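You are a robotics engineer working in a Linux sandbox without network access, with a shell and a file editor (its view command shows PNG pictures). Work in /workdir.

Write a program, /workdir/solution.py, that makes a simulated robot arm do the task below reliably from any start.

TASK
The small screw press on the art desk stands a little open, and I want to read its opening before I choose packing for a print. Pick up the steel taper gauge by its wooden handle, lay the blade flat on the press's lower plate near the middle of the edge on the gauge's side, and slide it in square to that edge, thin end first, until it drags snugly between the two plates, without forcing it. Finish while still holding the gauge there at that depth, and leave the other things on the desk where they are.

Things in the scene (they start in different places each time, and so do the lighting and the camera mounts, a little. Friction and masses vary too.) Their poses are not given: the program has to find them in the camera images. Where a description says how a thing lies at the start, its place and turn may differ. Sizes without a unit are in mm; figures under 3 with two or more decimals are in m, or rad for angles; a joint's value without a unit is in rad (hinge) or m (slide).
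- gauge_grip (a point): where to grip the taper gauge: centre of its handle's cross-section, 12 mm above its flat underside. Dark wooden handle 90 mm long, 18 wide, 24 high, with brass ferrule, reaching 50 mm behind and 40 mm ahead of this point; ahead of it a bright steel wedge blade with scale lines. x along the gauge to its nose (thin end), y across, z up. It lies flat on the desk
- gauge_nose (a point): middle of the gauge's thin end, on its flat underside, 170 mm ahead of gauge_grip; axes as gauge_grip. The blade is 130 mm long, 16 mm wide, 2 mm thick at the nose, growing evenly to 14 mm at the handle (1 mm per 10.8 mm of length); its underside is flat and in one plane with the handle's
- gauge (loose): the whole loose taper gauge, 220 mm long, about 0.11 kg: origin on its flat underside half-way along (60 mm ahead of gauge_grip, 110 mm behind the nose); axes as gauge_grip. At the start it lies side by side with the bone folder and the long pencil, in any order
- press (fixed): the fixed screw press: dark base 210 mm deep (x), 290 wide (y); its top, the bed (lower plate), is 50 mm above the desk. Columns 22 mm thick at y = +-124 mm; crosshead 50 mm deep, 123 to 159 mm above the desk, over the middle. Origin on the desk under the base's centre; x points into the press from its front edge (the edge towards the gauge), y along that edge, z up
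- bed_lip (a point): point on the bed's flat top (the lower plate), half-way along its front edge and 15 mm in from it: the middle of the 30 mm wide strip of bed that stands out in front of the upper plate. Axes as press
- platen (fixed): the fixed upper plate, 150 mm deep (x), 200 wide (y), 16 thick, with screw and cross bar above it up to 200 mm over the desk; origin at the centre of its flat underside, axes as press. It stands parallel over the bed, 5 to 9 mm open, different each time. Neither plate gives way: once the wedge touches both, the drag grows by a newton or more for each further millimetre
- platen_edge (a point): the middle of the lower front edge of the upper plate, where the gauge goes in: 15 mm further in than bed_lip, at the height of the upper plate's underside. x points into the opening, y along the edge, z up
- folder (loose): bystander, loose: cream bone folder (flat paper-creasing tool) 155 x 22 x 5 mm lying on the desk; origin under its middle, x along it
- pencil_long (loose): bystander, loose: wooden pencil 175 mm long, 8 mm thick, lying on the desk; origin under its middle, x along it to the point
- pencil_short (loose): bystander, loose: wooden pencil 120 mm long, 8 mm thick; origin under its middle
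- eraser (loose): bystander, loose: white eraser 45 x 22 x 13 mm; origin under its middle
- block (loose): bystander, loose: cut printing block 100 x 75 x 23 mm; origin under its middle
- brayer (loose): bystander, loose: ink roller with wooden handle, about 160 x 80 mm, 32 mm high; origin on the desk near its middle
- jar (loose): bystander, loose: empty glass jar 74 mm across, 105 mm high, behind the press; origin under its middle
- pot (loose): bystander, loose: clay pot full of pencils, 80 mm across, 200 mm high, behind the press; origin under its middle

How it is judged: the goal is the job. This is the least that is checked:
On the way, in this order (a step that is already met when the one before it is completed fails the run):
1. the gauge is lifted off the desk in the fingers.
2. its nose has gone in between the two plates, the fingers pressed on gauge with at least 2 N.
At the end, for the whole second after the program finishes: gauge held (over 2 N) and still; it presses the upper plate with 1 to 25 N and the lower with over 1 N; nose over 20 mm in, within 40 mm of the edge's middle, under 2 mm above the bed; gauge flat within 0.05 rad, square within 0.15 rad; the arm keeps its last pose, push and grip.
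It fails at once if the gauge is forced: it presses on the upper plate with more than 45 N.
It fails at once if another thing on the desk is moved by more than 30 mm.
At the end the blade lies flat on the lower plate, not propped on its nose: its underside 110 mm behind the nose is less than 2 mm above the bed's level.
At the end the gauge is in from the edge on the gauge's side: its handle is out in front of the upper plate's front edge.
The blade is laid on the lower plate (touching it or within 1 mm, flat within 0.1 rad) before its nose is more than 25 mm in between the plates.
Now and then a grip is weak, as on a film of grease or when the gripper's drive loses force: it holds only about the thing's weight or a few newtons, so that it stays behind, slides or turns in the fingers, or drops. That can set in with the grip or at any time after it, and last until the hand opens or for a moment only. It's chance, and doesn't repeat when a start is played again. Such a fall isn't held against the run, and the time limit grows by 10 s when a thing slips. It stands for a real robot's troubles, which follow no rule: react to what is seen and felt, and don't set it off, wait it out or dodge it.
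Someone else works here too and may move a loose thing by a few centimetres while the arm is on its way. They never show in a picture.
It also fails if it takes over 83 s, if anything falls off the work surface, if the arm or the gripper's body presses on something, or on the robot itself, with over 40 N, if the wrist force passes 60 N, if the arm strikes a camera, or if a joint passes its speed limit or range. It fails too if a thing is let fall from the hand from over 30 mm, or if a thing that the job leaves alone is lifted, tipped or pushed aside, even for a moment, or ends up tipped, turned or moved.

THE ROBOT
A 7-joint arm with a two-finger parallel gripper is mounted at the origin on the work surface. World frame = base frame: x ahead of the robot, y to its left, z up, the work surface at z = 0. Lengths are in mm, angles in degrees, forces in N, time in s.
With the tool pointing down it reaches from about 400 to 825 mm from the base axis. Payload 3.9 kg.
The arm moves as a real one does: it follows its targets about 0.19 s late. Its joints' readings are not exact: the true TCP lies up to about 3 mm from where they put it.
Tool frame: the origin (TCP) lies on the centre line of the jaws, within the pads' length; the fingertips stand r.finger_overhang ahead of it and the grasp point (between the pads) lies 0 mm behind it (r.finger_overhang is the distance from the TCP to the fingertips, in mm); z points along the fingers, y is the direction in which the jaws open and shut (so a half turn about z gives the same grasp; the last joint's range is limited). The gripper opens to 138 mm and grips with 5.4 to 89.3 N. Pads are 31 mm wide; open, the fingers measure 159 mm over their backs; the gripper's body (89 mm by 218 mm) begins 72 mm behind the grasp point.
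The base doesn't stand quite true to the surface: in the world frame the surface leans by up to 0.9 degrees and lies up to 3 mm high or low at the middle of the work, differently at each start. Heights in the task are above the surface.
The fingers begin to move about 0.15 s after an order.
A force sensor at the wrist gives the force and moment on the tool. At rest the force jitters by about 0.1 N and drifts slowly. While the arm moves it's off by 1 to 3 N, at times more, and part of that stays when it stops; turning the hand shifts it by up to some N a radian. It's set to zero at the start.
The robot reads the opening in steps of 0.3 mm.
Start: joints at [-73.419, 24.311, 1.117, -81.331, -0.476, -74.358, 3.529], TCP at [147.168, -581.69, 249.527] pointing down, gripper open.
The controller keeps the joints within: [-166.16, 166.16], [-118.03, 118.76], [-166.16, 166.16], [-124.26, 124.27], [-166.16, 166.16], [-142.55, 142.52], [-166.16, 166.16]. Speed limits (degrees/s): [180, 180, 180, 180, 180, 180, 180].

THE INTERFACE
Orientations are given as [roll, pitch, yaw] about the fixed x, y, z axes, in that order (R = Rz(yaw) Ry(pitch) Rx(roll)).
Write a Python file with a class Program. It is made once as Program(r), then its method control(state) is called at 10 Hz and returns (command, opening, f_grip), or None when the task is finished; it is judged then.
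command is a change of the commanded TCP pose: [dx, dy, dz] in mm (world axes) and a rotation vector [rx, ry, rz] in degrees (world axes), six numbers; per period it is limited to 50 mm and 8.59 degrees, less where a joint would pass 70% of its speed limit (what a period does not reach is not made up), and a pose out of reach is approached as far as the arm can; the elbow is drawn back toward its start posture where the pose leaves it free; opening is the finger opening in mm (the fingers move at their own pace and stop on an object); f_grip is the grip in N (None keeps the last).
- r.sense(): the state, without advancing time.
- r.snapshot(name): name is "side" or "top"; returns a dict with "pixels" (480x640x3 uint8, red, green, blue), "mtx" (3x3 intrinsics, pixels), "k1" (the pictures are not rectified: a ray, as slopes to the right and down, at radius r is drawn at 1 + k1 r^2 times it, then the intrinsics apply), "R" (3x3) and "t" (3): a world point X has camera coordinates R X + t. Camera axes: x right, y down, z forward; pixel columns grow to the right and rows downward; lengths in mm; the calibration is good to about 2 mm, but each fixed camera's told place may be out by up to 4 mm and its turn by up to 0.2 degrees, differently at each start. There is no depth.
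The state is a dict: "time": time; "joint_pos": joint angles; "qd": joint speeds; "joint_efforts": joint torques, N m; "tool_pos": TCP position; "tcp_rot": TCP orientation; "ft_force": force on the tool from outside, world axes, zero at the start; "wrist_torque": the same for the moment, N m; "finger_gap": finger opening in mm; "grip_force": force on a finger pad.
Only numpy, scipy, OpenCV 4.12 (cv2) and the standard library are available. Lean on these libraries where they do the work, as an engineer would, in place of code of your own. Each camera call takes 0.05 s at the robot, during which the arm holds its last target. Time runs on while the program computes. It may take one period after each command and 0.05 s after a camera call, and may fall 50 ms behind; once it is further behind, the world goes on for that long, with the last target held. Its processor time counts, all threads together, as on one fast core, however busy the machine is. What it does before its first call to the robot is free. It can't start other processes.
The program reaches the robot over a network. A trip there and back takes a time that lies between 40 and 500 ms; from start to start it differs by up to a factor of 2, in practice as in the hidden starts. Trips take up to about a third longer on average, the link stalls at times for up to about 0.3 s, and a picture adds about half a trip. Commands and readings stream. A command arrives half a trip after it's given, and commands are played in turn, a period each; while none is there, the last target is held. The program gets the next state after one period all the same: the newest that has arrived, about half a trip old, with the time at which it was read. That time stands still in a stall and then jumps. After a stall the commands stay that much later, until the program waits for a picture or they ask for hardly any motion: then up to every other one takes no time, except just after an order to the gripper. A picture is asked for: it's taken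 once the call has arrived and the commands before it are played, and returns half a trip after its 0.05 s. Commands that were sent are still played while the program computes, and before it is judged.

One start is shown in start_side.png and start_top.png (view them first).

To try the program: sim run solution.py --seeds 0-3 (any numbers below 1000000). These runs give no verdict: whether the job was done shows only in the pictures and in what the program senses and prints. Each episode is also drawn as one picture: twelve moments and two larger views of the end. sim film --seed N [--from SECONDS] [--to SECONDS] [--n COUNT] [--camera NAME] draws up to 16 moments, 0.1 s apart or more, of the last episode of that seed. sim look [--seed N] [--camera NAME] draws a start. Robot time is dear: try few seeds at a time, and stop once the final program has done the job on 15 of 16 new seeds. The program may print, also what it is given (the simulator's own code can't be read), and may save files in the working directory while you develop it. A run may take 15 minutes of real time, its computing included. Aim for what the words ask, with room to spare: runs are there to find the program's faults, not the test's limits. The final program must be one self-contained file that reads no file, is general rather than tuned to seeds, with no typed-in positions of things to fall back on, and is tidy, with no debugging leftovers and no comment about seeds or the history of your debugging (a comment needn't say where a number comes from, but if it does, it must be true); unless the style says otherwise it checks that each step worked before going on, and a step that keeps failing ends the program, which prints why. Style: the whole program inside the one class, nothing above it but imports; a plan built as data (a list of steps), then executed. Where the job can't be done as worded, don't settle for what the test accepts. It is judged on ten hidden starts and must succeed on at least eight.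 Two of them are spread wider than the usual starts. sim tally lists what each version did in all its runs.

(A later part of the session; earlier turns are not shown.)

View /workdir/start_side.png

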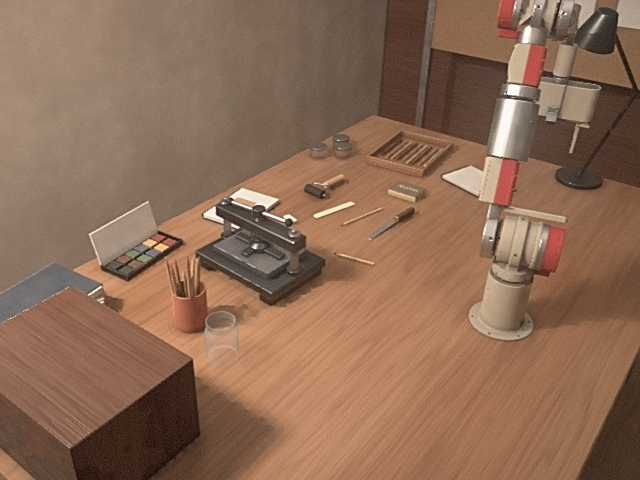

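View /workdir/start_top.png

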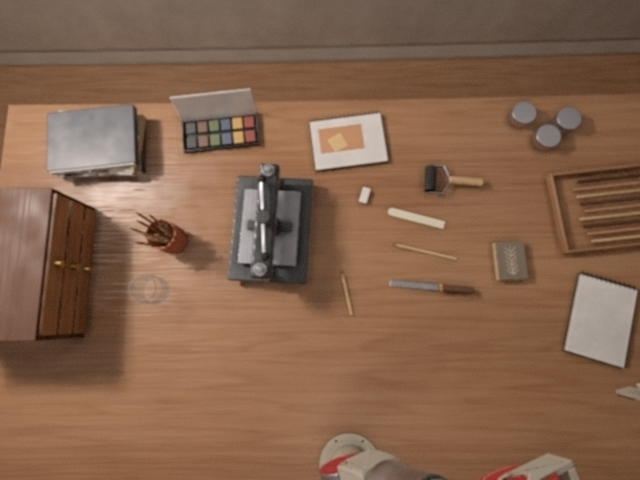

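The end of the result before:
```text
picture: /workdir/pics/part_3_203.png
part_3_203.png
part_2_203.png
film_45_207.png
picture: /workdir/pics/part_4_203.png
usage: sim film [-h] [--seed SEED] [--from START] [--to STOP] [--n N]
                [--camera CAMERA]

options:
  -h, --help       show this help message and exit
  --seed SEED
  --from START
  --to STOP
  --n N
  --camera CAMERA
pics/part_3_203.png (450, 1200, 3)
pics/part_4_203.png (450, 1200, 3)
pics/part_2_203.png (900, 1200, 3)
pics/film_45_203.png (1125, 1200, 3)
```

```bash
cd /workdir && python3 -c "
import cv2,numpy as np
a=cv2.imread('pics/part_3_203.png');b=cv2.imread('pics/part_4_203.png')
f=lambda im,x,y:cv2.resize(im[y:y+120,x:x+160],None,fx=5,fy=5,interpolation=cv2.INTER_CUBIC)
cv2.imwrite('m.png',np.vstack([np.hstack([f(a,220,160),f(a,820,160)]),np.hstack([f(b,240,150),f(b,840,150)])]))"
```

View /workdir/m.png

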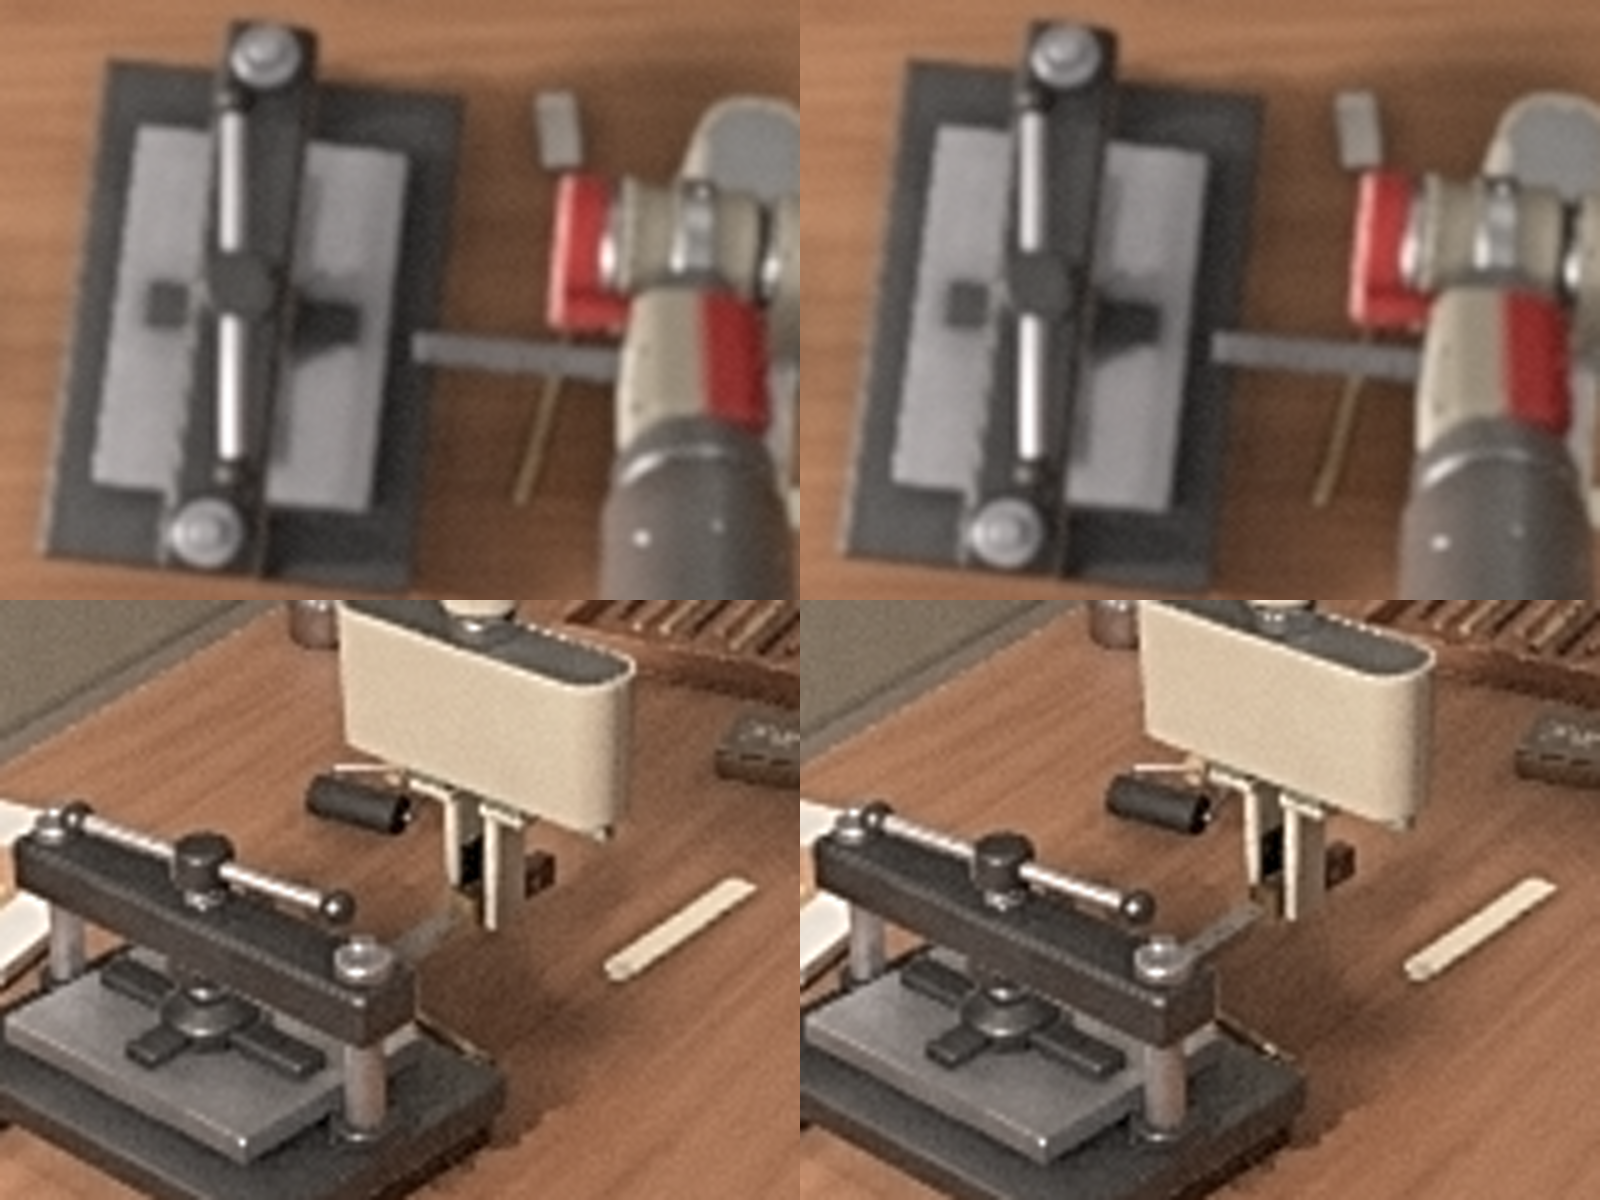

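```bash
cd /workdir && python3 show.py 526_158 1 11 23 | cut -c1-130; echo; python3 show.py 549_238 3 18 60 | cut -c1-120
```

```bash
cd /workdir && cat > cl.py <<'E'
import pickle,sys,cv2,numpy as np
from solution import Program as P
out=[]
for nm in sys.argv[1:]:
  log,pics=pickle.load(open(f'log/{nm}.pkl','rb'))
  p=P.__new__(P); v=p.add_channels(pics[0][1]['top']); p.gauge=p.find_gauge(v); b=p.without_gauge(v)
  c=p.map_clearance(b); g=p.desk_grid(5,2)
  im=p.read(v['pixels'],p.project(v,g))[...,::-1].copy()
  cs,_=cv2.findContours((c<1).astype(np.uint8),cv2.RETR_LIST,cv2.CHAIN_APPROX_NONE); cv2.drawContours(im,cs,-1,(0,255,0),1)
  out.append(cv2.resize(im[50:300,120:470],None,fx=1.3,fy=1.3))
while len(out)%4: out.append(out[0]*0)
cv2.imwrite('m.png',np.vstack([np.hstack(out[i:i+4]) for i in range(0,len(out),4)]))
E
python3 cl.py 563_142 526_158 561_221 535_154 549_238 460_296 463_268 471_237 497_180 507_173 511_271 513_178 515_131 547_175 560_196 562_200
```

View /workdir/m.png

```text
11.08 feel desk z17.0 [0.00 0.18 2.50] tilt -0.00 -0.04 [ 0.24  0.81  0.32  0.01  0.01 -0.02] 46.1 0
11.18 feel desk z16.5 [0.02 0.17 2.51] tilt -0.00 -0.03 [ 0.18  0.71  0.75  0.02  0.02 -0.03] 46.1 0
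11.28 feel desk z16.0 [-0.01  0.18  2.47] tilt -0.00 -0.04 [ 0.32  0.72  0.44  0.00  0.01 -0.02] 46.1 0
11.38 feel desk z15.5 [-0.01  0.16  2.50] tilt -0.00 -0.03 [-0.19  0.79  0.44  0.00  0.01 -0.01] 46.1 0
11.48 feel desk z15.0 [0.01 0.17 2.50] tilt -0.00 -0.03 [ 0.12  0.41  0.34  0.01  0.01 -0.01] 46.1 0
11.58 feel desk z14.5 [0.00 0.17 2.50] tilt -0.00 -0.04 [ 0.10  0.45  0.42  0.01  0.02 -0.01] 46.1 0
11.68 feel desk z14.4 [0.00 0.14 2.85] tilt -0.00 -0.03 [-0.38  0.82  2.46  0.06  0.03 -0.01] 46.1 1
11.78 feel desk z14.3 [-0.01  0.13  1.04] tilt -0.00 -0.03 [-0.31  0.85  3.93  0.08 -0.00 -0.00] 46.1 2
11.88 feel desk z14.3 [-0.03  0.05 -2.26] tilt -0.00 -0.03 [-0.51  1.18  6.20  0.13 -0.05 -0.00] 46.1 3
11.98 feel desk z14.3 [ 0.01  0.07 -4.02] tilt -0.00 -0.03 [-0.35  1.41  7.92  0.15 -0.08  0.00] 46.1 4
12.08 grasp  z14.3 [-0.03  0.06 -4.02] tilt -0.00 -0.03 [-0.45  1.57  9.42  0.18 -0.12 -0.01] 46.1 5
12.18 grasp  z14.2 [-0.03  0.09 -4.07] tilt -0.00 -0.03 [-0.48  1.44  9.38  0.18 -0.13 -0.01] 46.1 5
12.28 grasp  z14.2 [-0.02  0.07 -4.06] tilt -0.00 -0.03 [-0.59  1.53  9.49  0.18 -0.12 -0.01] 46.1 5
12.38 grasp  z14.3 [-0.01  0.08 -4.03] tilt -0.00 -0.04 [-0.46  1.06  9.37  0.11 -0.14 -0.01] 46.1 5
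12.48 grasp  z14.3 [-0.01  0.10 -4.04] tilt -0.00 -0.04 [-0.43  1.11  9.33  0.09 -0.12 -0.02] 46.1 4
12.58 grasp  z14.2 [ 2.31  0.86 -4.13] tilt -0.00 -0.01 [10.37 -1.83 -1.32 -0.26 -1.11 -0.02] 29.1 0
12.68 grasp  z14.3 [ 0.64  1.33 -3.99] tilt -0.00 -0.15 [ 0.84  3.43  8.75  0.51 -0.27 -0.01] 17.6 80
12.78 lift   z14.3 [ 0.58  1.20 -5.60] tilt -0.00 -0.13 [ 0.90  1.73  9.30  0.19 -0.24 -0.01] 17.6 80
12.88 lift   z14.1 [  0.40   0.97 -10.03] tilt -0.00 -0.11 [ 1.22 -0.05  5.95 -0.06 -0.26 -0.00] 17.9 22
12.98 lift   z14.1 [  0.07   1.00 -16.17] tilt -0.00 -0.12 [-0.36  0.21  7.72 -0.09 -0.04 -0.02] 17.9 16
13.08 lift   z14.1 [  0.08   0.99 -23.43] tilt -0.00 -0.12 [-0.46  0.27  7.86 -0.08 -0.04 -0.00] 17.9 15
13.18 lift   z14.1 [  0.07   0.99 -31.05] tilt -0.00 -0.12 [ 0.18 -0.02  7.64 -0.10 -0.14 -0.01] 17.9 15
13.28 lift   z14.1 [ -0.60   1.48 -38.28] tilt -0.00 -0.19 [ 0.14 -0.25  6.82 -0.11 -0.19 -0.00] 17.9 15
13.38 lift   z14.4 [ -3.14   3.03 -44.06] tilt -0.00 -0.41 [ 0.54  0.96 -1.57 -0.02 -0.03 -0.01] 17.9 14
13.48 lift   z19.1 [ -5.23   4.07 -43.63] tilt -0.00 -0.53 [-0.90 -0.08 -0.98  0.01  0.05  0.00] 17.9 15
13.58 lift   z29.2 [ -3.36   2.75 -35.09] tilt -0.00 -0.33 [ 0.67  0.48 -1.28 -0.04 -0.05 -0.00] 17.9 15
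13.68 lift   z39.8 [ -1.58   1.39 -24.50] tilt -0.00 -0.13 [ 0.35  1.75 -0.83 -0.02 -0.02 -0.03] 17.9 15
13.78 lift   z48.6 [ -0.97   0.60 -15.74] tilt -0.00 -0.03 [ 1.12  0.03 -0.27  0.00 -0.01 -0.02] 17.9 15
13.88 lift   z55.6 [-0.92 -0.30 -8.68] tilt -0.00 0.04 [-0.24  0.40 -0.91 -0.00  0.01 -0.02] 17.9 15
13.98 lift   z60.5 [-0.97 -0.87 -3.84] tilt -0.00 0.08 [ 0.21  0.19 -0.40 -0.01  0.00 -0.01] 17.9 15
14.08 lift   z62.9 [-1.06 -1.04 -1.41] tilt -0.00 0.06 [ 0.11 -0.24 -0.80  0.00 -0.00 -0.01] 17.9 15
14.18 lift   z63.6 [-0.96 -0.79 -0.71] tilt -0.00 0.02 [-0.06  0.05 -0.98 -0.02  0.00 -0.00] 17.9 15
14.28 lift   z63.8 [-0.51 -0.13 -0.54] tilt -0.00 -0.02 [ 0.07  0.10 -0.89  0.01 -0.02 -0.01] 17.9 15
14.38 lift   z63.9 [-0.32 -0.02 -0.42] tilt -0.00 -0.03 [ 0.24 -0.05 -1.15 -0.00 -0.00  0.00] 17.9 15
14.48 lift   z64.0 [-0.19  0.13 -0.32] tilt -0.00 -0.04 [ 0.19  0.26 -1.23 -0.00 -0.01 -0.01] 17.9 15
14.58 set_down z64.1 [-0.08  0.17 -0.24] tilt -0.00 -0.04 [ 0.23  0.09 -0.99 -0.01 -0.00 -0.00] 17.9 15
14.68 set_down z64.1 [-0.01  0.19 -0.19] tilt -0.00 -0.04 [ 0.17 -0.07 -0.88  0.00 -0.01  0.01] 17.9 15
14.78 set_down z64.1 [-0.01  0.23 -0.20] tilt -0.00 -0.04 [ 0.09 -0.04 -0.95 -0.01  0.01  0.00] 17.9 15
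14.88 set_down z64.1 [0.01 0.24 2.02] tilt -0.00 -0.04 [ 0.13 -0.13 -1.02 -0.00  0.00  0.00] 17.9 15
14.98 set_down z64.1 [0.03 0.27 6.82] tilt -0.00 -0.04 [ 0.21 -0.04 -0.85 -0.01 -0.00 -0.00] 17.9 15
15.08 set_down z64.2 [ 0.03  0.27 11.67] tilt -0.00 -0.04 [ 0.20 -0.04 -1.02 -0.00 -0.01  0.00] 17.9 15
15.18 set_down z64.2 [ 0.05  0.29 13.85] tilt -0.00 -0.05 [ 0.37 -0.01 -0.87 -0.01  0.01  0.00] 17.9 15
15.28 set_down z64.1 [ 0.04  0.29 13.83] tilt -0.00 -0.05 [ 0.27 -0.08 -0.90 -0.01 -0.00 -0.00] 17.9 15
15.38 set_down z64.1 [ 0.57 -0.02 13.82] tilt -0.00 0.00 [-0.46  0.14 -0.94  0.03  0.05  0.00] 17.9 15
15.48 set_down z64.2 [ 2.97 -1.28 13.89] tilt -0.00 0.22 [ 0.28  0.80 -1.00  0.00  0.01 -0.01] 17.9 15
15.58 set_down z62.2 [ 4.87 -2.32 11.90] tilt -0.00 0.35 [ 1.17 -0.44  0.65 -0.05 -0.05 -0.02] 17.9 15
15.68 set_down z57.0 [ 3.04 -1.08  6.74] tilt -0.00 0.16 [ 0.11  0.70 -0.98  0.02  0.06 -0.01] 17.9 15
15.78 set_down z53.9 [ 1.96 -0.43  3.58] tilt -0.00 0.06 [ 0.01  0.63 -0.84  0.01  0.01 -0.02] 17.9 15
15.88 set_down z52.1 [ 1.29 -0.02  1.79] tilt -0.00 -0.00 [ 0.46  0.49 -1.51  0.01  0.01 -0.02] 17.9 15
15.98 set_down z51.1 [0.87 0.25 0.79] tilt -0.00 -0.05 [ 0.11  0.37 -0.47  0.00  0.02 -0.02] 17.9 15
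16.08 set_down z50.6 [0.62 0.39 0.29] tilt -0.00 -0.07 [ 0.40  0.31 -0.51 -0.00  0.01 -0.02] 17.9 15
16.18 set_down z50.3 [0.46 0.49 0.01] tilt -0.00 -0.08 [ 0.34  0.40 -0.36 -0.00  0.01 -0.02] 17.9 15
16.28 set_down z50.2 [ 0.40  0.51 -0.10] tilt -0.00 -0.09 [ 0.30  0.38 -0.36  0.00  0.01 -0.02] 17.9 15
16.38 set_down z50.1 [ 0.37  0.61 -0.20] tilt -0.00 -0.10 [ 0.59  0.25 -0.47 -0.00  0.02 -0.02] 17.9 15
16.48 set_down z50.1 [0.34 0.60 1.21] tilt -0.00 -0.10 [-0.02  0.01 -0.03 -0.00  0.00  0.00] 17.9 15
16.58 set_down z50.1 [0.29 0.58 2.56] tilt -0.00 -0.10 [ 0.08  0.06 -0.11  0.01 -0.00 -0.00] 17.9 15
16.68 set_down z50.1 [0.30 0.60 3.95] tilt -0.00 -0.10 [ 0.03  0.11 -0.01 -0.00 -0.00  0.01] 17.9 15
16.78 set_down z50.1 [0.29 0.58 5.37] tilt -0.00 -0.10 [ 0.08  0.23  0.04 -0.00 -0.00  0.00] 17.9 12
16.88 set_down z49.8 [0.33 0.57 6.51] tilt -0.00 -0.09 [-0.14  0.41  0.14  0.00 -0.01  0.00] 17.9 12
16.98 set_down z48.9 [0.22 0.42 6.95] tilt -0.00 -0.09 [-0.08  0.38 -0.23  0.02 -0.01  0.00] 17.9 12
17.08 set_down z47.6 [-0.23 -0.16  7.11] tilt -0.00 -0.04 [ 0.15 -0.09  0.03 -0.02  0.01 -0.00] 17.9 12
17.18 set_down z46.3 [-0.20 -0.09  7.16] tilt -0.00 -0.04 [-0.32 -0.13 -0.20  0.00 -0.00  0.01] 17.9 12
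17.28 set_down z44.9 [0.02 0.20 7.20] tilt -0.00 -0.04 [-0.34 -0.00  0.00  0.00 -0.01  0.01] 17.9 12
17.38 set_down z43.5 [0.07 0.29 7.21] tilt -0.00 -0.04 [-0.57  0.20  0.04  0.00 -0.02  0.00] 17.9 12
17.48 set_down z42.1 [0.14 0.41 7.18] tilt -0.00 -0.05 [-0.53  0.15  0.00  0.00 -0.01  0.00] 17.9 12
17.58 set_down z40.7 [0.18 0.42 7.20] tilt -0.00 -0.05 [-0.40  0.31 -0.37  0.00 -0.01 -0.00] 17.9 12
17.68 set_down z39.3 [0.21 0.51 7.19] tilt -0.00 -0.06 [ 0.02 -0.29  0.02  0.00 -0.01  0.01] 17.9 12
17.78 set_down z37.9 [-0.07  0.13  7.23] tilt -0.00 -0.03 [-0.10  0.45 -0.25  0.00 -0.01  0.01] 17.9 12
17.88 set_down z36.6 [-0.17 -0.12  7.27] tilt -0.00 -0.01 [-0.21 -0.33 -0.45 -0.00 -0.01  0.01] 17.9 12
17.98 set_down z35.2 [-0.12 -0.06  7.25] tilt -0.00 -0.01 [-0.24  0.13 -0.54 -0.00 -0.03  0.01] 17.9 12
18.08 set_down z33.7 [-0.10 -0.01  7.23] tilt -0.00 -0.02 [-0.05 -0.72 -0.70 -0.00 -0.01  0.02] 17.9 12
18.18 set_down z32.3 [-0.12  0.00  7.22] tilt -0.00 -0.03 [-0.01 -0.37 -0.44 -0.01 -0.01  0.01] 17.9 12
18.28 set_down z30.9 [-0.03  0.08  7.23] tilt -0.00 -0.03 [-0.28 -0.25  0.08  0.00 -0.01  0.02] 17.9 12
18.38 set_down z29.5 [0.05 0.21 7.22] tilt -0.00 -0.04 [-0.27  0.03  0.02 -0.00 -0.01  0.01] 17.9 12
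18.48 set_down z28.1 [0.13 0.37 5.82] tilt -0.00 -0.04 [-0.08 -0.61 -0.08 -0.00 -0.01  0.02] 17.9 12
18.58 set_down z26.7 [0.21 0.42 4.88] tilt -0.00 -0.05 [-0.59 -0.33  0.01  0.00 -0.01  0.02] 17.9 12
18.68 set_down z25.3 [0.14 0.34 3.93] tilt -0.00 -0.04 [-0.19  0.05 -0.17 -0.01 -0.01  0.01] 17.9 12
18.78 set_down z24.0 [-0.16 -0.05  3.00] tilt -0.00 -0.02 [-0.49  0.00 -0.00 -0.01  0.01  0.02] 17.9 12
18.88 set_down z22.8 [-0.13  0.10  2.31] tilt -0.00 -0.03 [ 0.17  0.08 -0.47  0.01 -0.02  0.00] 17.9 12
18.98 set_down z22.4 [-0.11 -0.00  2.29] tilt -0.00 -0.02 [ 0.23 -0.41 -0.22 -0.01 -0.01  0.01] 17.9 12
19.08 set_down z21.9 [-0.05  0.05  2.29] tilt -0.00 -0.03 [-0.07 -0.19 -0.09  0.01 -0.02  0.02] 17.9 12
19.18 set_down z21.4 [-0.09  0.04  2.27] tilt -0.00 -0.03 [-0.19  0.03 -0.12  0.01 -0.00  0.01] 17.9 12
19.28 set_down z21.0 [-0.08  0.04  2.26] tilt -0.00 -0.03 [-0.19  0.07  0.04 -0.00 -0.00  0.01] 17.9 12
19.38 set_down z20.5 [-0.06  0.09  2.22] tilt -0.00 -0.03 [-0.02 -0.29 -0.17  0.01 -0.02  0.01] 17.9 12
19.48 set_down z20.1 [-0.07  0.04  2.26] tilt -0.00 -0.03 [-0.05 -0.19 -0.08 -0.01 -0.02  0.01] 17.9 12
19.58 set_down z19.6 [-0.02  0.11  2.22] tilt -0.00 -0.04 [-0.09 -0.00 -0.06  0.01 -0.01  0.01] 17.9 12
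19.68 set_down z19.2 [-0.08  0.05  2.24] tilt -0.00 -0.04 [-0.48  0.18 -0.19 -0.01 -0.01  0.01] 17.9 12
19.78 set_down z18.7 [0.06 0.25 2.23] tilt -0.00 -0.04 [-0.47  0.16 -0.35  0.00 -0.01  0.01] 17.9 12
19.88 set_down z18.2 [0.15 0.38 2.20] tilt -0.00 -0.04 [-0.09  0.11 -0.09  0.00 -0.01  0.01] 17.9 12
19.98 set_down z17.8 [0.15 0.42 2.20] tilt -0.00 -0.04 [-0.29  0.15 -0.02  0.00 -0.01  0.00] 17.9 12
20.08 set_down z17.3 [0.17 0.44 2.20] tilt -0.00 -0.05 [-0.07  0.20  0.01 -0.00 -0.01  0.01] 17.9 12
20.18 set_down z16.9 [0.20 0.44 2.21] tilt -0.00 -0.04 [-0.15 -0.28 -0.06 -0.00 -0.00  0.00] 17.9 12
20.28 set_down z16.4 [0.21 0.47 2.20] tilt -0.00 -0.05 [-0.14 -0.10 -0.26 -0.00 -0.01  0.01] 17.9 12
20.38 set_down z16.0 [-0.11  0.01  2.27] tilt -0.00 -0.02 [-0.14 -0.07 -0.17 -0.02 -0.00  0.01] 17.9 12
20.48 set_down z15.6 [-0.19 -0.10  2.25] tilt -0.00 -0.01 [-0.19  0.06  0.37  0.00 -0.01  0.00] 17.9 12
20.58 set_down z15.1 [-0.13 -0.05  2.26] tilt -0.00 -0.02 [-0.00 -0.12 -0.23 -0.00 -0.01  0.01] 17.9 12
20.68 set_down z14.7 [-0.15 -0.04  2.27] tilt -0.00 -0.02 [ 0.01 -0.03  0.16  0.04 -0.01  0.01] 17.9 12
20.78 set_down z14.5 [-0.07 -0.00  2.52] tilt -0.00 -0.02 [-0.11  0.04  1.44  0.20  0.00  0.00] 17.9 12
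20.88 set_down z14.2 [-0.11 -0.03  2.66] tilt -0.00 -0.03 [ 0.19 -0.27  2.14  0.23 -0.01  0.00] 17.9 12
20.98 release z14.1 [-0.09 -0.04  2.62] tilt -0.00 -0.03 [ 0.20  0.26  4.01  0.27 -0.05 -0.01] 17.9 13
21.08 release z14.1 [-0.09 -0.05  2.63] tilt -0.00 -0.03 [ 0.24  0.37  6.16  0.28 -0.06 -0.00] 17.9 13
21.18 release z14.1 [-0.12 -0.06  2.59] tilt -0.00 -0.04 [ 0.15  0.38  8.04  0.31 -0.09 -0.00] 17.9 14
21.28 release z14.1 [-0.10 -0.06  2.58] tilt -0.00 -0.04 [ 0.20  0.57  9.33  0.32 -0.09 -0.01] 17.9 14
21.38 release z14.1 [-0.09 -0.02  2.56] tilt -0.00 -0.04 [-0.14  0.82 10.29  0.37 -0.05 -0.00] 17.9 14
21.48 release z14.3 [-7.80 -0.11  2.78] tilt -0.00 -0.25 [-15.11  12.99  28.08   2.33   2.60   0.02] 33.9 14
21.58 release z14.5 [-11.13  -0.13   3.00] tilt -0.00 -0.30 [-18.71  12.47  33.76   2.52   3.38   0.22] 41.0 17
21.68 feel desk z14.5 [-11.51  -0.12   3.54] tilt -0.00 -0.31 [-19.09  13.21  34.20   2.72   3.33   0.21] 41.6 17
21.78 feel desk z14.5 [-11.56  -0.10   1.57] tilt -0.00 -0.31 [-19.01  13.16  34.35   2.73   3.34   0.22] 41.6 17
21.88 feel desk z14.5 [-11.57  -0.10  -2.05] tilt -0.00 -0.31 [-19.00  13.46  34.35   2.73   3.34   0.22] 41.9 17
21.98 feel desk z14.5 [-11.56  -0.09  -4.00] tilt -0.00 -0.31 [-19.16  13.40  34.36   2.73   3.34   0.22] 41.9 17
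22.08 grasp  z14.5 [-11.59  -0.14  -3.99] tilt -0.00 -0.31 [-18.96  13.25  34.18   2.74   3.34   0.22] 41.9 17
22.18 grasp  z14.5 [-11.61  -0.13  -4.02] tilt -0.00 -0.31 [-18.73  13.07  34.02   2.70   3.29   0.22] 41.9 17
22.28 grasp  z14.6 [-11.59  -0.08  -3.97] tilt -0.00 -0.32 [-16.77  11.82  32.47   2.43   2.92   0.19] 41.9 16
22.38 grasp  z14.6 [-11.63  -0.07  -3.94] tilt -0.00 -0.32 [-14.15   9.87  27.94   2.00   2.41   0.16] 41.9 14
22.48 grasp  z14.7 [-11.63  -0.09  -3.88] tilt -0.00 -0.32 [-12.38   8.28  24.88   1.68   2.13   0.12] 41.9 12
22.58 grasp  z14.1 [-3.70 -0.07 -4.44] tilt -0.00 -0.19 [ 3.59  5.28 15.05  1.30 -0.76 -0.01] 25.3 7
22.68 grasp  z14.1 [-1.26  0.63 -4.46] tilt -0.00 -0.06 [ 2.67  3.69 12.61  0.77 -0.87  0.01] 17.6 81
22.78 lift   z14.1 [-1.30  0.53 -6.02] tilt -0.00 -0.03 [ 2.64  2.29 11.19  0.57 -0.80  0.01] 17.6 81
22.88 lift   z14.1 [ -1.27   0.53 -10.20] tilt -0.00 -0.02 [ 1.91  1.71 11.45  0.45 -0.70  0.01] 17.6 81
22.98 lift   z14.1 [ -1.27   0.55 -16.24] tilt -0.00 -0.00 [ 1.42  0.83 11.50  0.30 -0.56  0.00] 17.6 81

18.11 carry  z55.6 [-32.92 -71.19  -3.30] tilt 0.00 0.13 [-0.69  0.20 -0.94 -0.01  0.03 -0.00] 17.6 80
18.41 carry  z57.3 [ -47.10 -101.58   -5.79] tilt 0.01 0.13 [-1.06 -1.01 -1.35  0.01 -0.01 -0.01] 17.6 80
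18.71 carry  z60.1 [ -54.05 -115.33   -7.44] tilt 0.01 0.05 [-1.09 -0.53 -0.94  0.00  0.01 -0.01] 17.6 80
19.01 carry  z64.4 [ -52.85 -114.16   -7.36] tilt 0.02 0.04 [ 0.90  0.53  1.37 -0.00  0.02 -0.01] 17.6 80
19.31 carry  z67.1 [-46.88 -94.26  -7.90] tilt 0.02 -0.04 [ 0.28 -0.77 -0.84 -0.03 -0.01  0.00] 17.6 80
19.61 carry  z73.0 [-34.31 -60.30  -3.70] tilt 0.02 -0.07 [-0.39  0.60  0.28  0.02 -0.01 -0.00] 17.6 80
19.91 carry  z77.1 [-11.85 -21.06   0.24] tilt 0.02 0.03 [ 0.92  1.17 -0.50  0.03 -0.03  0.00] 17.6 80
20.21 carry  z76.8 [-1.36 -2.71  0.01] tilt 0.02 0.03 [ 0.70 -0.57 -0.78  0.04 -0.02 -0.01] 17.6 80
20.51 carry  z76.8 [ 0.25  0.12 -0.03] tilt 0.02 0.03 [ 0.31  0.16 -0.95  0.01 -0.01 -0.01] 17.6 80
20.81 carry  z76.9 [0.46 0.29 0.07] tilt 0.02 0.06 [ 0.60  0.03 -1.35 -0.00  0.01 -0.00] 17.6 80
22.08 feel bed z77.0 [ 0.30 -4.96  0.15] tilt 0.17 0.03 [-78.23   0.18  -0.10  -0.03   0.16] 17.6 80
22.38 feel bed z77.0 [  1.11 -24.16   0.17] tilt 0.77 0.04 [-78.11  -0.03  -0.09  -0.04   0.33] 17.6 80
22.68 feel bed z77.2 [  3.03 -41.54   0.36] tilt 1.50 0.16 [-72.22  -0.22   0.67   0.03   0.77] 17.6 80
22.98 feel bed z75.5 [  2.71 -38.69  -1.37] tilt 1.98 0.83 [-54.03   1.17  -0.06   0.04  -0.25] 17.6 80
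23.28 feel bed z76.0 [  1.12 -10.18  -0.84] tilt 2.02 1.55 [-24.22  -1.33   0.47   0.11  -0.30] 17.6 80
23.58 feel bed z76.9 [ 0.40 -0.63  0.09] tilt 2.02 1.97 [-14.65  -0.60   0.21   0.12   0.09] 17.6 80
23.88 feel bed z77.1 [ 0.25 -0.77  1.14] tilt 2.02 2.06 [-14.78  -0.04  -0.01   0.03   0.02] 17.6 80
24.18 feel bed z77.1 [ 0.18 -0.77  3.91] tilt 2.02 2.09 [-14.77  -0.09  -0.12  -0.00   0.21] 17.6 80
24.48 feel bed z77.2 [ 0.98 -0.55  6.66] tilt 2.02 2.09 [-14.59  -0.06  -0.37  -0.02   0.31] 17.6 80
24.78 feel bed z75.9 [ 1.21 -0.24  8.11] tilt 2.02 2.04 [-14.29  -0.62   0.66   0.06  -0.14] 17.6 80
25.08 feel bed z71.0 [ 0.37 -0.21  5.11] tilt 2.02 2.04 [-14.22  -0.11   0.01   0.09   0.27] 17.6 80
25.38 feel bed z67.7 [ 0.24 -0.23  3.07] tilt 2.02 2.04 [-14.24  -0.17   0.25   0.02   0.10] 17.6 80
25.68 feel bed z65.9 [ 0.23 -0.23  2.45] tilt 2.02 2.04 [-14.24  -0.18   0.14   0.04  -0.13] 17.6 80
25.98 feel bed z64.7 [ 0.25 -0.23  2.44] tilt 2.02 2.04 [-14.24   0.22   0.10   0.03   0.51] 17.6 80
26.28 lay    z63.7 [ 0.47 -0.25  2.28] tilt 0.86 2.03 [-14.27  -0.04   1.59   0.01   0.24] 17.6 80
26.58 lay    z63.0 [0.65 0.38 1.65] tilt -2.48 2.02 [-14.33   0.56   5.44   0.11   0.16] 17.6 80
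26.88 lay    z59.8 [-1.00  6.52  0.08] tilt -2.48 0.02 [-15.45  -0.22  -0.08   0.15  -0.69] 17.6 80
27.18 lay    z57.8 [-3.71  7.94 -0.47] tilt -2.48 -2.28 [-21.23  -0.77   0.05   0.12  -0.37] 17.6 80
27.48 lay    z58.6 [-1.67 11.21  0.50] tilt -2.48 -2.49 [-18.73   0.13   0.01   0.18  -0.89] 17.6 80
27.78 lay    z59.5 [ 0.20 -0.72  1.38] tilt -2.27 -2.50 [-28.81  -0.21   0.49   0.09  -0.03] 17.6 80
28.08 lay    z59.6 [ 0.98 -3.16  1.54] tilt -1.96 -2.52 [-28.41  -0.30   0.42   0.22   0.06] 17.6 80
28.38 lay    z58.7 [ 0.98 -4.80  0.66] tilt -1.64 -2.35 [-27.17   0.01  -0.08   0.20   0.14] 17.6 80
28.68 lay    z58.8 [ 1.56 -5.45  0.68] tilt -1.33 -1.94 [-24.97  -0.29   0.01   0.11   0.05] 17.6 80
28.98 lay    z59.1 [ 2.16 -5.58  0.97] tilt -1.02 -1.60 [-22.24  -0.02   0.49   0.17   0.05] 17.6 80
29.28 lay    z59.1 [ 2.27 -5.57  1.03] tilt -0.71 -1.28 [-19.36   0.16  -0.33   0.10  -0.03] 17.6 80
29.58 lay    z58.4 [ 0.75 -5.64  0.31] tilt -0.39 -0.97 [-16.50  -0.30  -0.26   0.02  -0.46] 17.6 80
29.88 lay    z58.4 [ 0.57 -5.65  0.32] tilt -0.08 -0.66 [-13.63   0.08   0.04   0.09  -0.40] 17.6 80
30.18 lay    z58.1 [ 0.43 -5.72  0.05] tilt 0.02 -0.35 [-10.73   0.64   0.14  -0.01   0.12] 17.6 80
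30.48 lay    z58.4 [ 0.69 -5.94  0.42] tilt 0.02 -0.05 [-7.96  0.46  1.85  0.01 -0.17] 17.6 80
30.78 lay    z58.4 [ 0.73 -6.00  0.36] tilt 0.02 0.03 [-5.03  0.36  2.72  0.11 -0.31] 17.6 80
31.08 lay    z58.3 [ 0.66 -6.00  0.14] tilt 0.02 0.04 [-2.02  0.47  3.70  0.13  0.52] 17.6 80
31.38 lay    z58.3 [ 0.62 -6.46 -0.03] tilt 0.02 0.04 [0.52 0.79 4.53 0.19 0.18] 17.6 80
31.68 lay    z58.3 [ 0.52 -8.68 -0.22] tilt 0.02 0.04 [1.31 0.86 4.73 0.18 0.56] 17.6 80
31.98 lay    z58.3 [ 0.71 -7.23 -0.34] tilt 0.02 0.05 [5.75 0.98 4.87 0.12 0.13] 17.6 80
32.28 lay    z58.3 [ 0.75 -6.03 -0.43] tilt 0.02 0.06 [9.94 1.32 5.67 0.11 0.33] 17.6 80
32.58 lay    z58.4 [ 0.73 -5.46 -0.54] tilt 0.02 0.06 [12.97  1.41  5.82  0.15 -0.20] 17.6 80
32.88 lay    z58.4 [ 0.25 -3.96 -0.57] tilt 0.02 0.06 [15.84  0.98  6.06  0.18 -0.08] 17.6 80
33.18 wedge  z58.4 [ 0.10 -3.10 -0.62] tilt 0.02 0.06 [18.05  1.26  5.93  0.19 -0.07] 17.6 80
33.48 wedge  z58.4 [ 0.04 -3.07 -0.67] tilt 0.02 0.07 [19.43  1.19  6.30  0.22  0.00] 17.6 80
33.78 wedge  z58.4 [-0.05 -3.06 -0.75] tilt 0.02 0.07 [20.80  0.95  6.47  0.24  0.28] 17.6 80
34.08 wedge  z58.4 [-0.14 -3.00 -0.80] tilt 0.02 0.07 [22.16  1.27  6.39  0.20  0.19] 17.6 80
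34.38 wedge  z58.4 [-0.18 -3.00 -0.86] tilt 0.02 0.07 [23.52  1.04  6.68  0.22 -0.28] 17.6 80
34.68 wedge  z58.5 [-0.24 -3.03 -0.89] tilt 0.02 0.07 [24.84  1.44  6.72  0.23 -0.32] 17.6 80
34.98 wedge  z58.5 [-0.32 -3.04 -0.95] tilt 0.02 0.07 [26.18  1.40  7.06  0.22  0.41] 17.6 80
35.28 wedge  z58.5 [-0.41 -3.04 -1.02] tilt 0.02 0.07 [27.48  1.68  7.18  0.21  0.40] 17.6 80
35.58 wedge  z58.5 [-0.50 -2.96 -1.07] tilt 0.02 0.07 [28.82  1.53  7.16  0.18  0.06] 17.6 80
35.88 wedge  z58.5 [-0.56 -3.00 -1.11] tilt 0.02 0.07 [30.13  1.45  7.62  0.23  0.10] 17.6 80
36.18 wedge  z58.5 [-0.66 -3.13 -1.17] tilt 0.02 0.08 [31.34  1.52  7.74  0.25  0.22] 17.6 80
36.48 wedge  z58.5 [-0.76 -3.06 -1.23] tilt 0.02 0.08 [32.65  2.01  7.70  0.18  0.09] 17.6 80
36.78 wedge  z58.5 [-0.85 -2.98 -1.28] tilt 0.02 0.08 [34.00  1.30  8.07  0.21  0.10] 17.6 80
37.08 wedge  z58.6 [-0.95 -3.19 -1.32] tilt 0.02 0.08 [35.15  1.37  8.29  0.31  0.09] 17.6 80
37.38 wedge  z58.6 [-1.04 -3.29 -1.37] tilt 0.02 0.08 [36.41  1.54  8.24  0.31  0.04] 17.6 80
37.68 wedge  z58.6 [-1.17 -3.30 -1.44] tilt 0.02 0.08 [37.75  1.65  8.21  0.27 -0.16] 17.6 80
37.98 wedge  z58.6 [-1.27 -3.31 -1.47] tilt 0.02 0.09 [39.07  1.74  8.59  0.23 -0.11] 17.6 80
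38.28 wedge  z58.6 [-1.39 -3.39 -1.54] tilt 0.02 0.09 [40.35  1.59  8.45  0.27 -0.24] 17.6 80
38.58 wedge  z58.6 [-1.53 -3.46 -1.59] tilt 0.02 0.09 [41.63  1.18  8.35  0.32 -0.11] 17.6 80
38.88 wedge  z58.7 [-1.65 -3.55 -1.63] tilt 0.02 0.10 [42.89  1.44  8.74  0.34 -0.17] 17.6 80
39.18 wedge  z58.7 [-1.74 -3.96 -1.66] tilt 0.02 0.12 [43.80  2.26  9.37  0.39 -0.13] 17.6 80
39.48 wedge  z58.8 [-1.85 -4.28 -1.66] tilt 0.02 0.14 [44.50  3.05  9.61  0.46 -0.17] 17.6 80
39.78 wedge  z58.8 [-1.96 -5.08 -1.64] tilt 0.02 0.20 [44.61  3.09  8.93  0.47 -0.40] 17.6 80
40.08 wedge  z58.9 [-2.04 -5.77 -1.63] tilt 0.02 0.24 [44.74  3.30  8.64  0.35 -0.25] 17.6 80
40.38 wedge  z58.9 [-2.18 -6.39 -1.63] tilt 0.02 0.28 [44.85  3.52  7.97  0.24 -0.44] 17.6 80
40.68 wedge  z59.0 [-2.24 -6.92 -1.60] tilt 0.02 0.31 [44.92  3.64  7.52  0.12 -0.56] 17.6 80
40.98 wedge  z59.0 [-2.35 -7.35 -1.61] tilt 0.02 0.34 [44.96  3.96  7.26 -0.00 -0.41] 17.6 80
41.28 wedge  z59.0 [-2.46 -7.72 -1.61] tilt 0.02 0.37 [45.06  3.95  6.82 -0.05 -0.39] 17.6 80
41.58 wedge  z59.1 [-2.49 -8.10 -1.58] tilt 0.02 0.39 [45.07  3.99  6.57 -0.12 -0.54] 17.6 80
41.88 wedge  z59.1 [-2.54 -8.45 -1.58] tilt 0.02 0.41 [45.09  4.02  6.48 -0.16 -0.51] 17.6 80
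42.18 wedge  z59.1 [-2.58 -8.79 -1.58] tilt 0.02 0.43 [45.12  4.00  6.42 -0.18 -0.42] 17.6 80
42.48 wedge  z59.1 [-2.68 -9.11 -1.56] tilt 0.02 0.45 [45.14  3.89  6.24 -0.21 -0.44] 17.6 80
42.78 wedge  z59.3 [-2.73 -9.26 -1.45] tilt 0.02 0.60 [45.20  5.59  7.35 -0.25 -0.03] 17.6 80
43.08 wedge  z59.3 [-2.72 -9.26 -1.38] tilt 0.02 0.66 [45.20  5.99  7.53 -0.31 -0.05] 17.6 80
43.38 hold   z59.3 [-2.74 -9.26 -1.37] tilt 0.02 0.68 [45.20  5.89  7.67 -0.33 -0.06] 17.6 80
43.68 hold   z59.3 [-2.73 -9.24 -1.36] tilt 0.02 0.69 [45.22  5.96  7.53 -0.34 -0.18] 17.6 80
```

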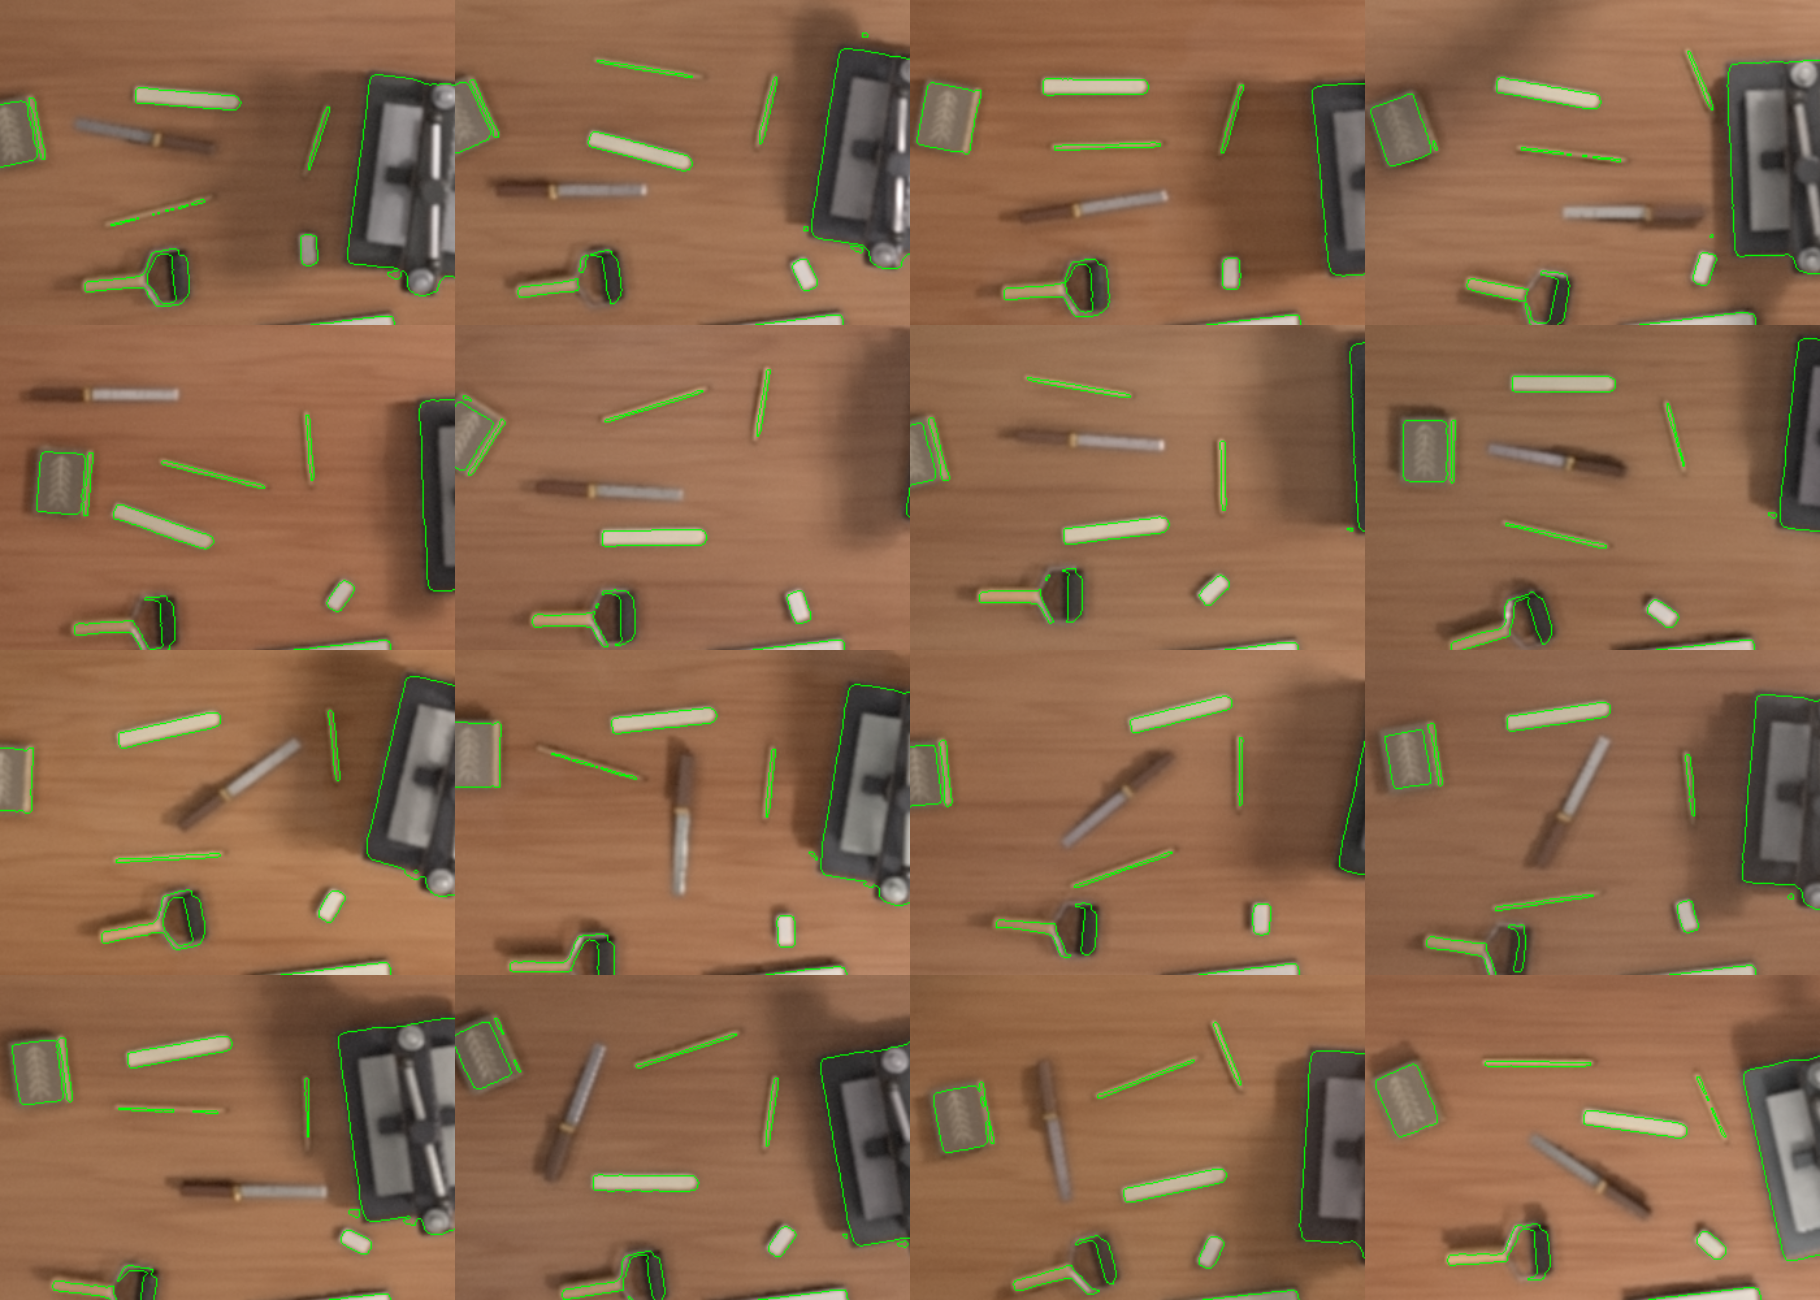

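```bash
cd /workdir && cat > trk.py <<'E'
import pickle,glob,numpy as np
from solution import Program as P
p=P.__new__(P)
for f in sorted(glob.glob('log/*_*.pkl')):
  log,pics=pickle.load(open(f,'rb'))
  for i in range(1,len(pics)):
    if pics[i][0]=='confirm' and pics[i-1][0]=='survey':
      p.gauge=pics[i][2]['gauge']
      r=[p.track_gauge(p.add_channels(pics[i-1][1][n]),p.add_channels(pics[i][1][n])) for n in('top','side')]
      mv=''
      if i+2<len(pics) and pics[i+1][0]=='survey': mv='resurvey moved %.0f'%np.linalg.norm(pics[i+2][2]['gauge'][:2]-p.gauge[:2])
      print(f,i,'top %.2f %.1f side %.2f %.1f'%(*r[0],*r[1]),mv)
E
python3 trk.py
```

```text
log/460_296.pkl 1 top 0.75 0.0 side 0.94 0.0 
log/463_268.pkl 1 top 0.73 8.9 side 0.94 4.0 resurvey moved 25
log/463_268.pkl 3 top 0.70 0.0 side 0.95 0.0 
log/471_237.pkl 1 top 0.40 1.4 side 0.89 0.0 
log/497_180.pkl 1 top 0.69 0.0 side 0.93 0.0 
log/507_173.pkl 1 top 0.47 21.9 side 0.93 0.0 
log/507_173.pkl 4 top 0.65 0.0 side 0.97 0.0 resurvey moved 12
log/507_173.pkl 6 top 0.64 0.0 side 0.97 0.0 resurvey moved 10
log/507_173.pkl 8 top 0.61 1.4 side 0.98 0.0 resurvey moved 10
log/507_173.pkl 10 top 0.54 0.0 side 0.97 0.0 
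log/511_271.pkl 1 top 0.17 19.8 side 0.59 0.0 
log/513_178.pkl 1 top 0.84 8.9 side 0.90 3.6 resurvey moved 22
log/513_178.pkl 3 top 0.77 0.0 side 0.83 0.0 
log/515_131.pkl 1 top 0.70 7.6 side 0.78 6.3 resurvey moved 22
log/515_131.pkl 3 top 0.75 1.0 side 0.93 0.0 
log/526_158.pkl 1 top 0.76 1.0 side 0.87 0.0 
log/535_154.pkl 1 top 0.50 6.0 side 0.71 0.0 resurvey moved 14
log/535_154.pkl 3 top 0.50 7.0 side 0.84 0.0 
log/547_175.pkl 1 top 0.84 0.0 side 0.87 0.0 
log/549_238.pkl 1 top 0.62 2.0 side 0.84 0.0 
log/560_196.pkl 1 top 0.73 0.0 side 0.92 0.0 
log/561_221.pkl 1 top 0.69 0.0 side 0.88 0.0 resurvey moved 5
log/561_221.pkl 3 top 0.72 0.0 side 0.88 0.0 resurvey moved 3
log/561_221.pkl 5 top 0.73 0.0 side 0.88 0.0 
log/562_200.pkl 1 top 0.29 1.0 side 0.94 0.0 
log/563_142.pkl 1 top 0.22 13.9 side 0.82 3.0 resurvey moved 22
log/563_142.pkl 3 top 0.24 26.2 side 0.92 0.0 
log/567_209.pkl 1 top 0.21 12.0 side 0.36 4.2 resurvey moved 15
log/567_209.pkl 3 top 0.27 11.0 side 0.84 0.0 
log/574_238.pkl 1 top 0.73 0.0 side 0.95 0.0 
log/575_219.pkl 1 top 0.31 13.4 side 0.80 10.2 resurvey moved 33
log/575_219.pkl 3 top 0.32 21.2 side 0.79 0.0 
log/578_171.pkl 1 top 0.67 0.0 side 0.88 0.0 
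log/583_278.pkl 1 top 0.39 19.0 side 0.83 3.6 resurvey moved 19
log/583_278.pkl 3 top 0.26 2.2 side 0.97 0.0 
log/592_150.pkl 1 top 0.55 13.6 side 0.85 4.1 resurvey moved 16
log/592_150.pkl 3 top 0.26 15.0 side 0.89 0.0
```

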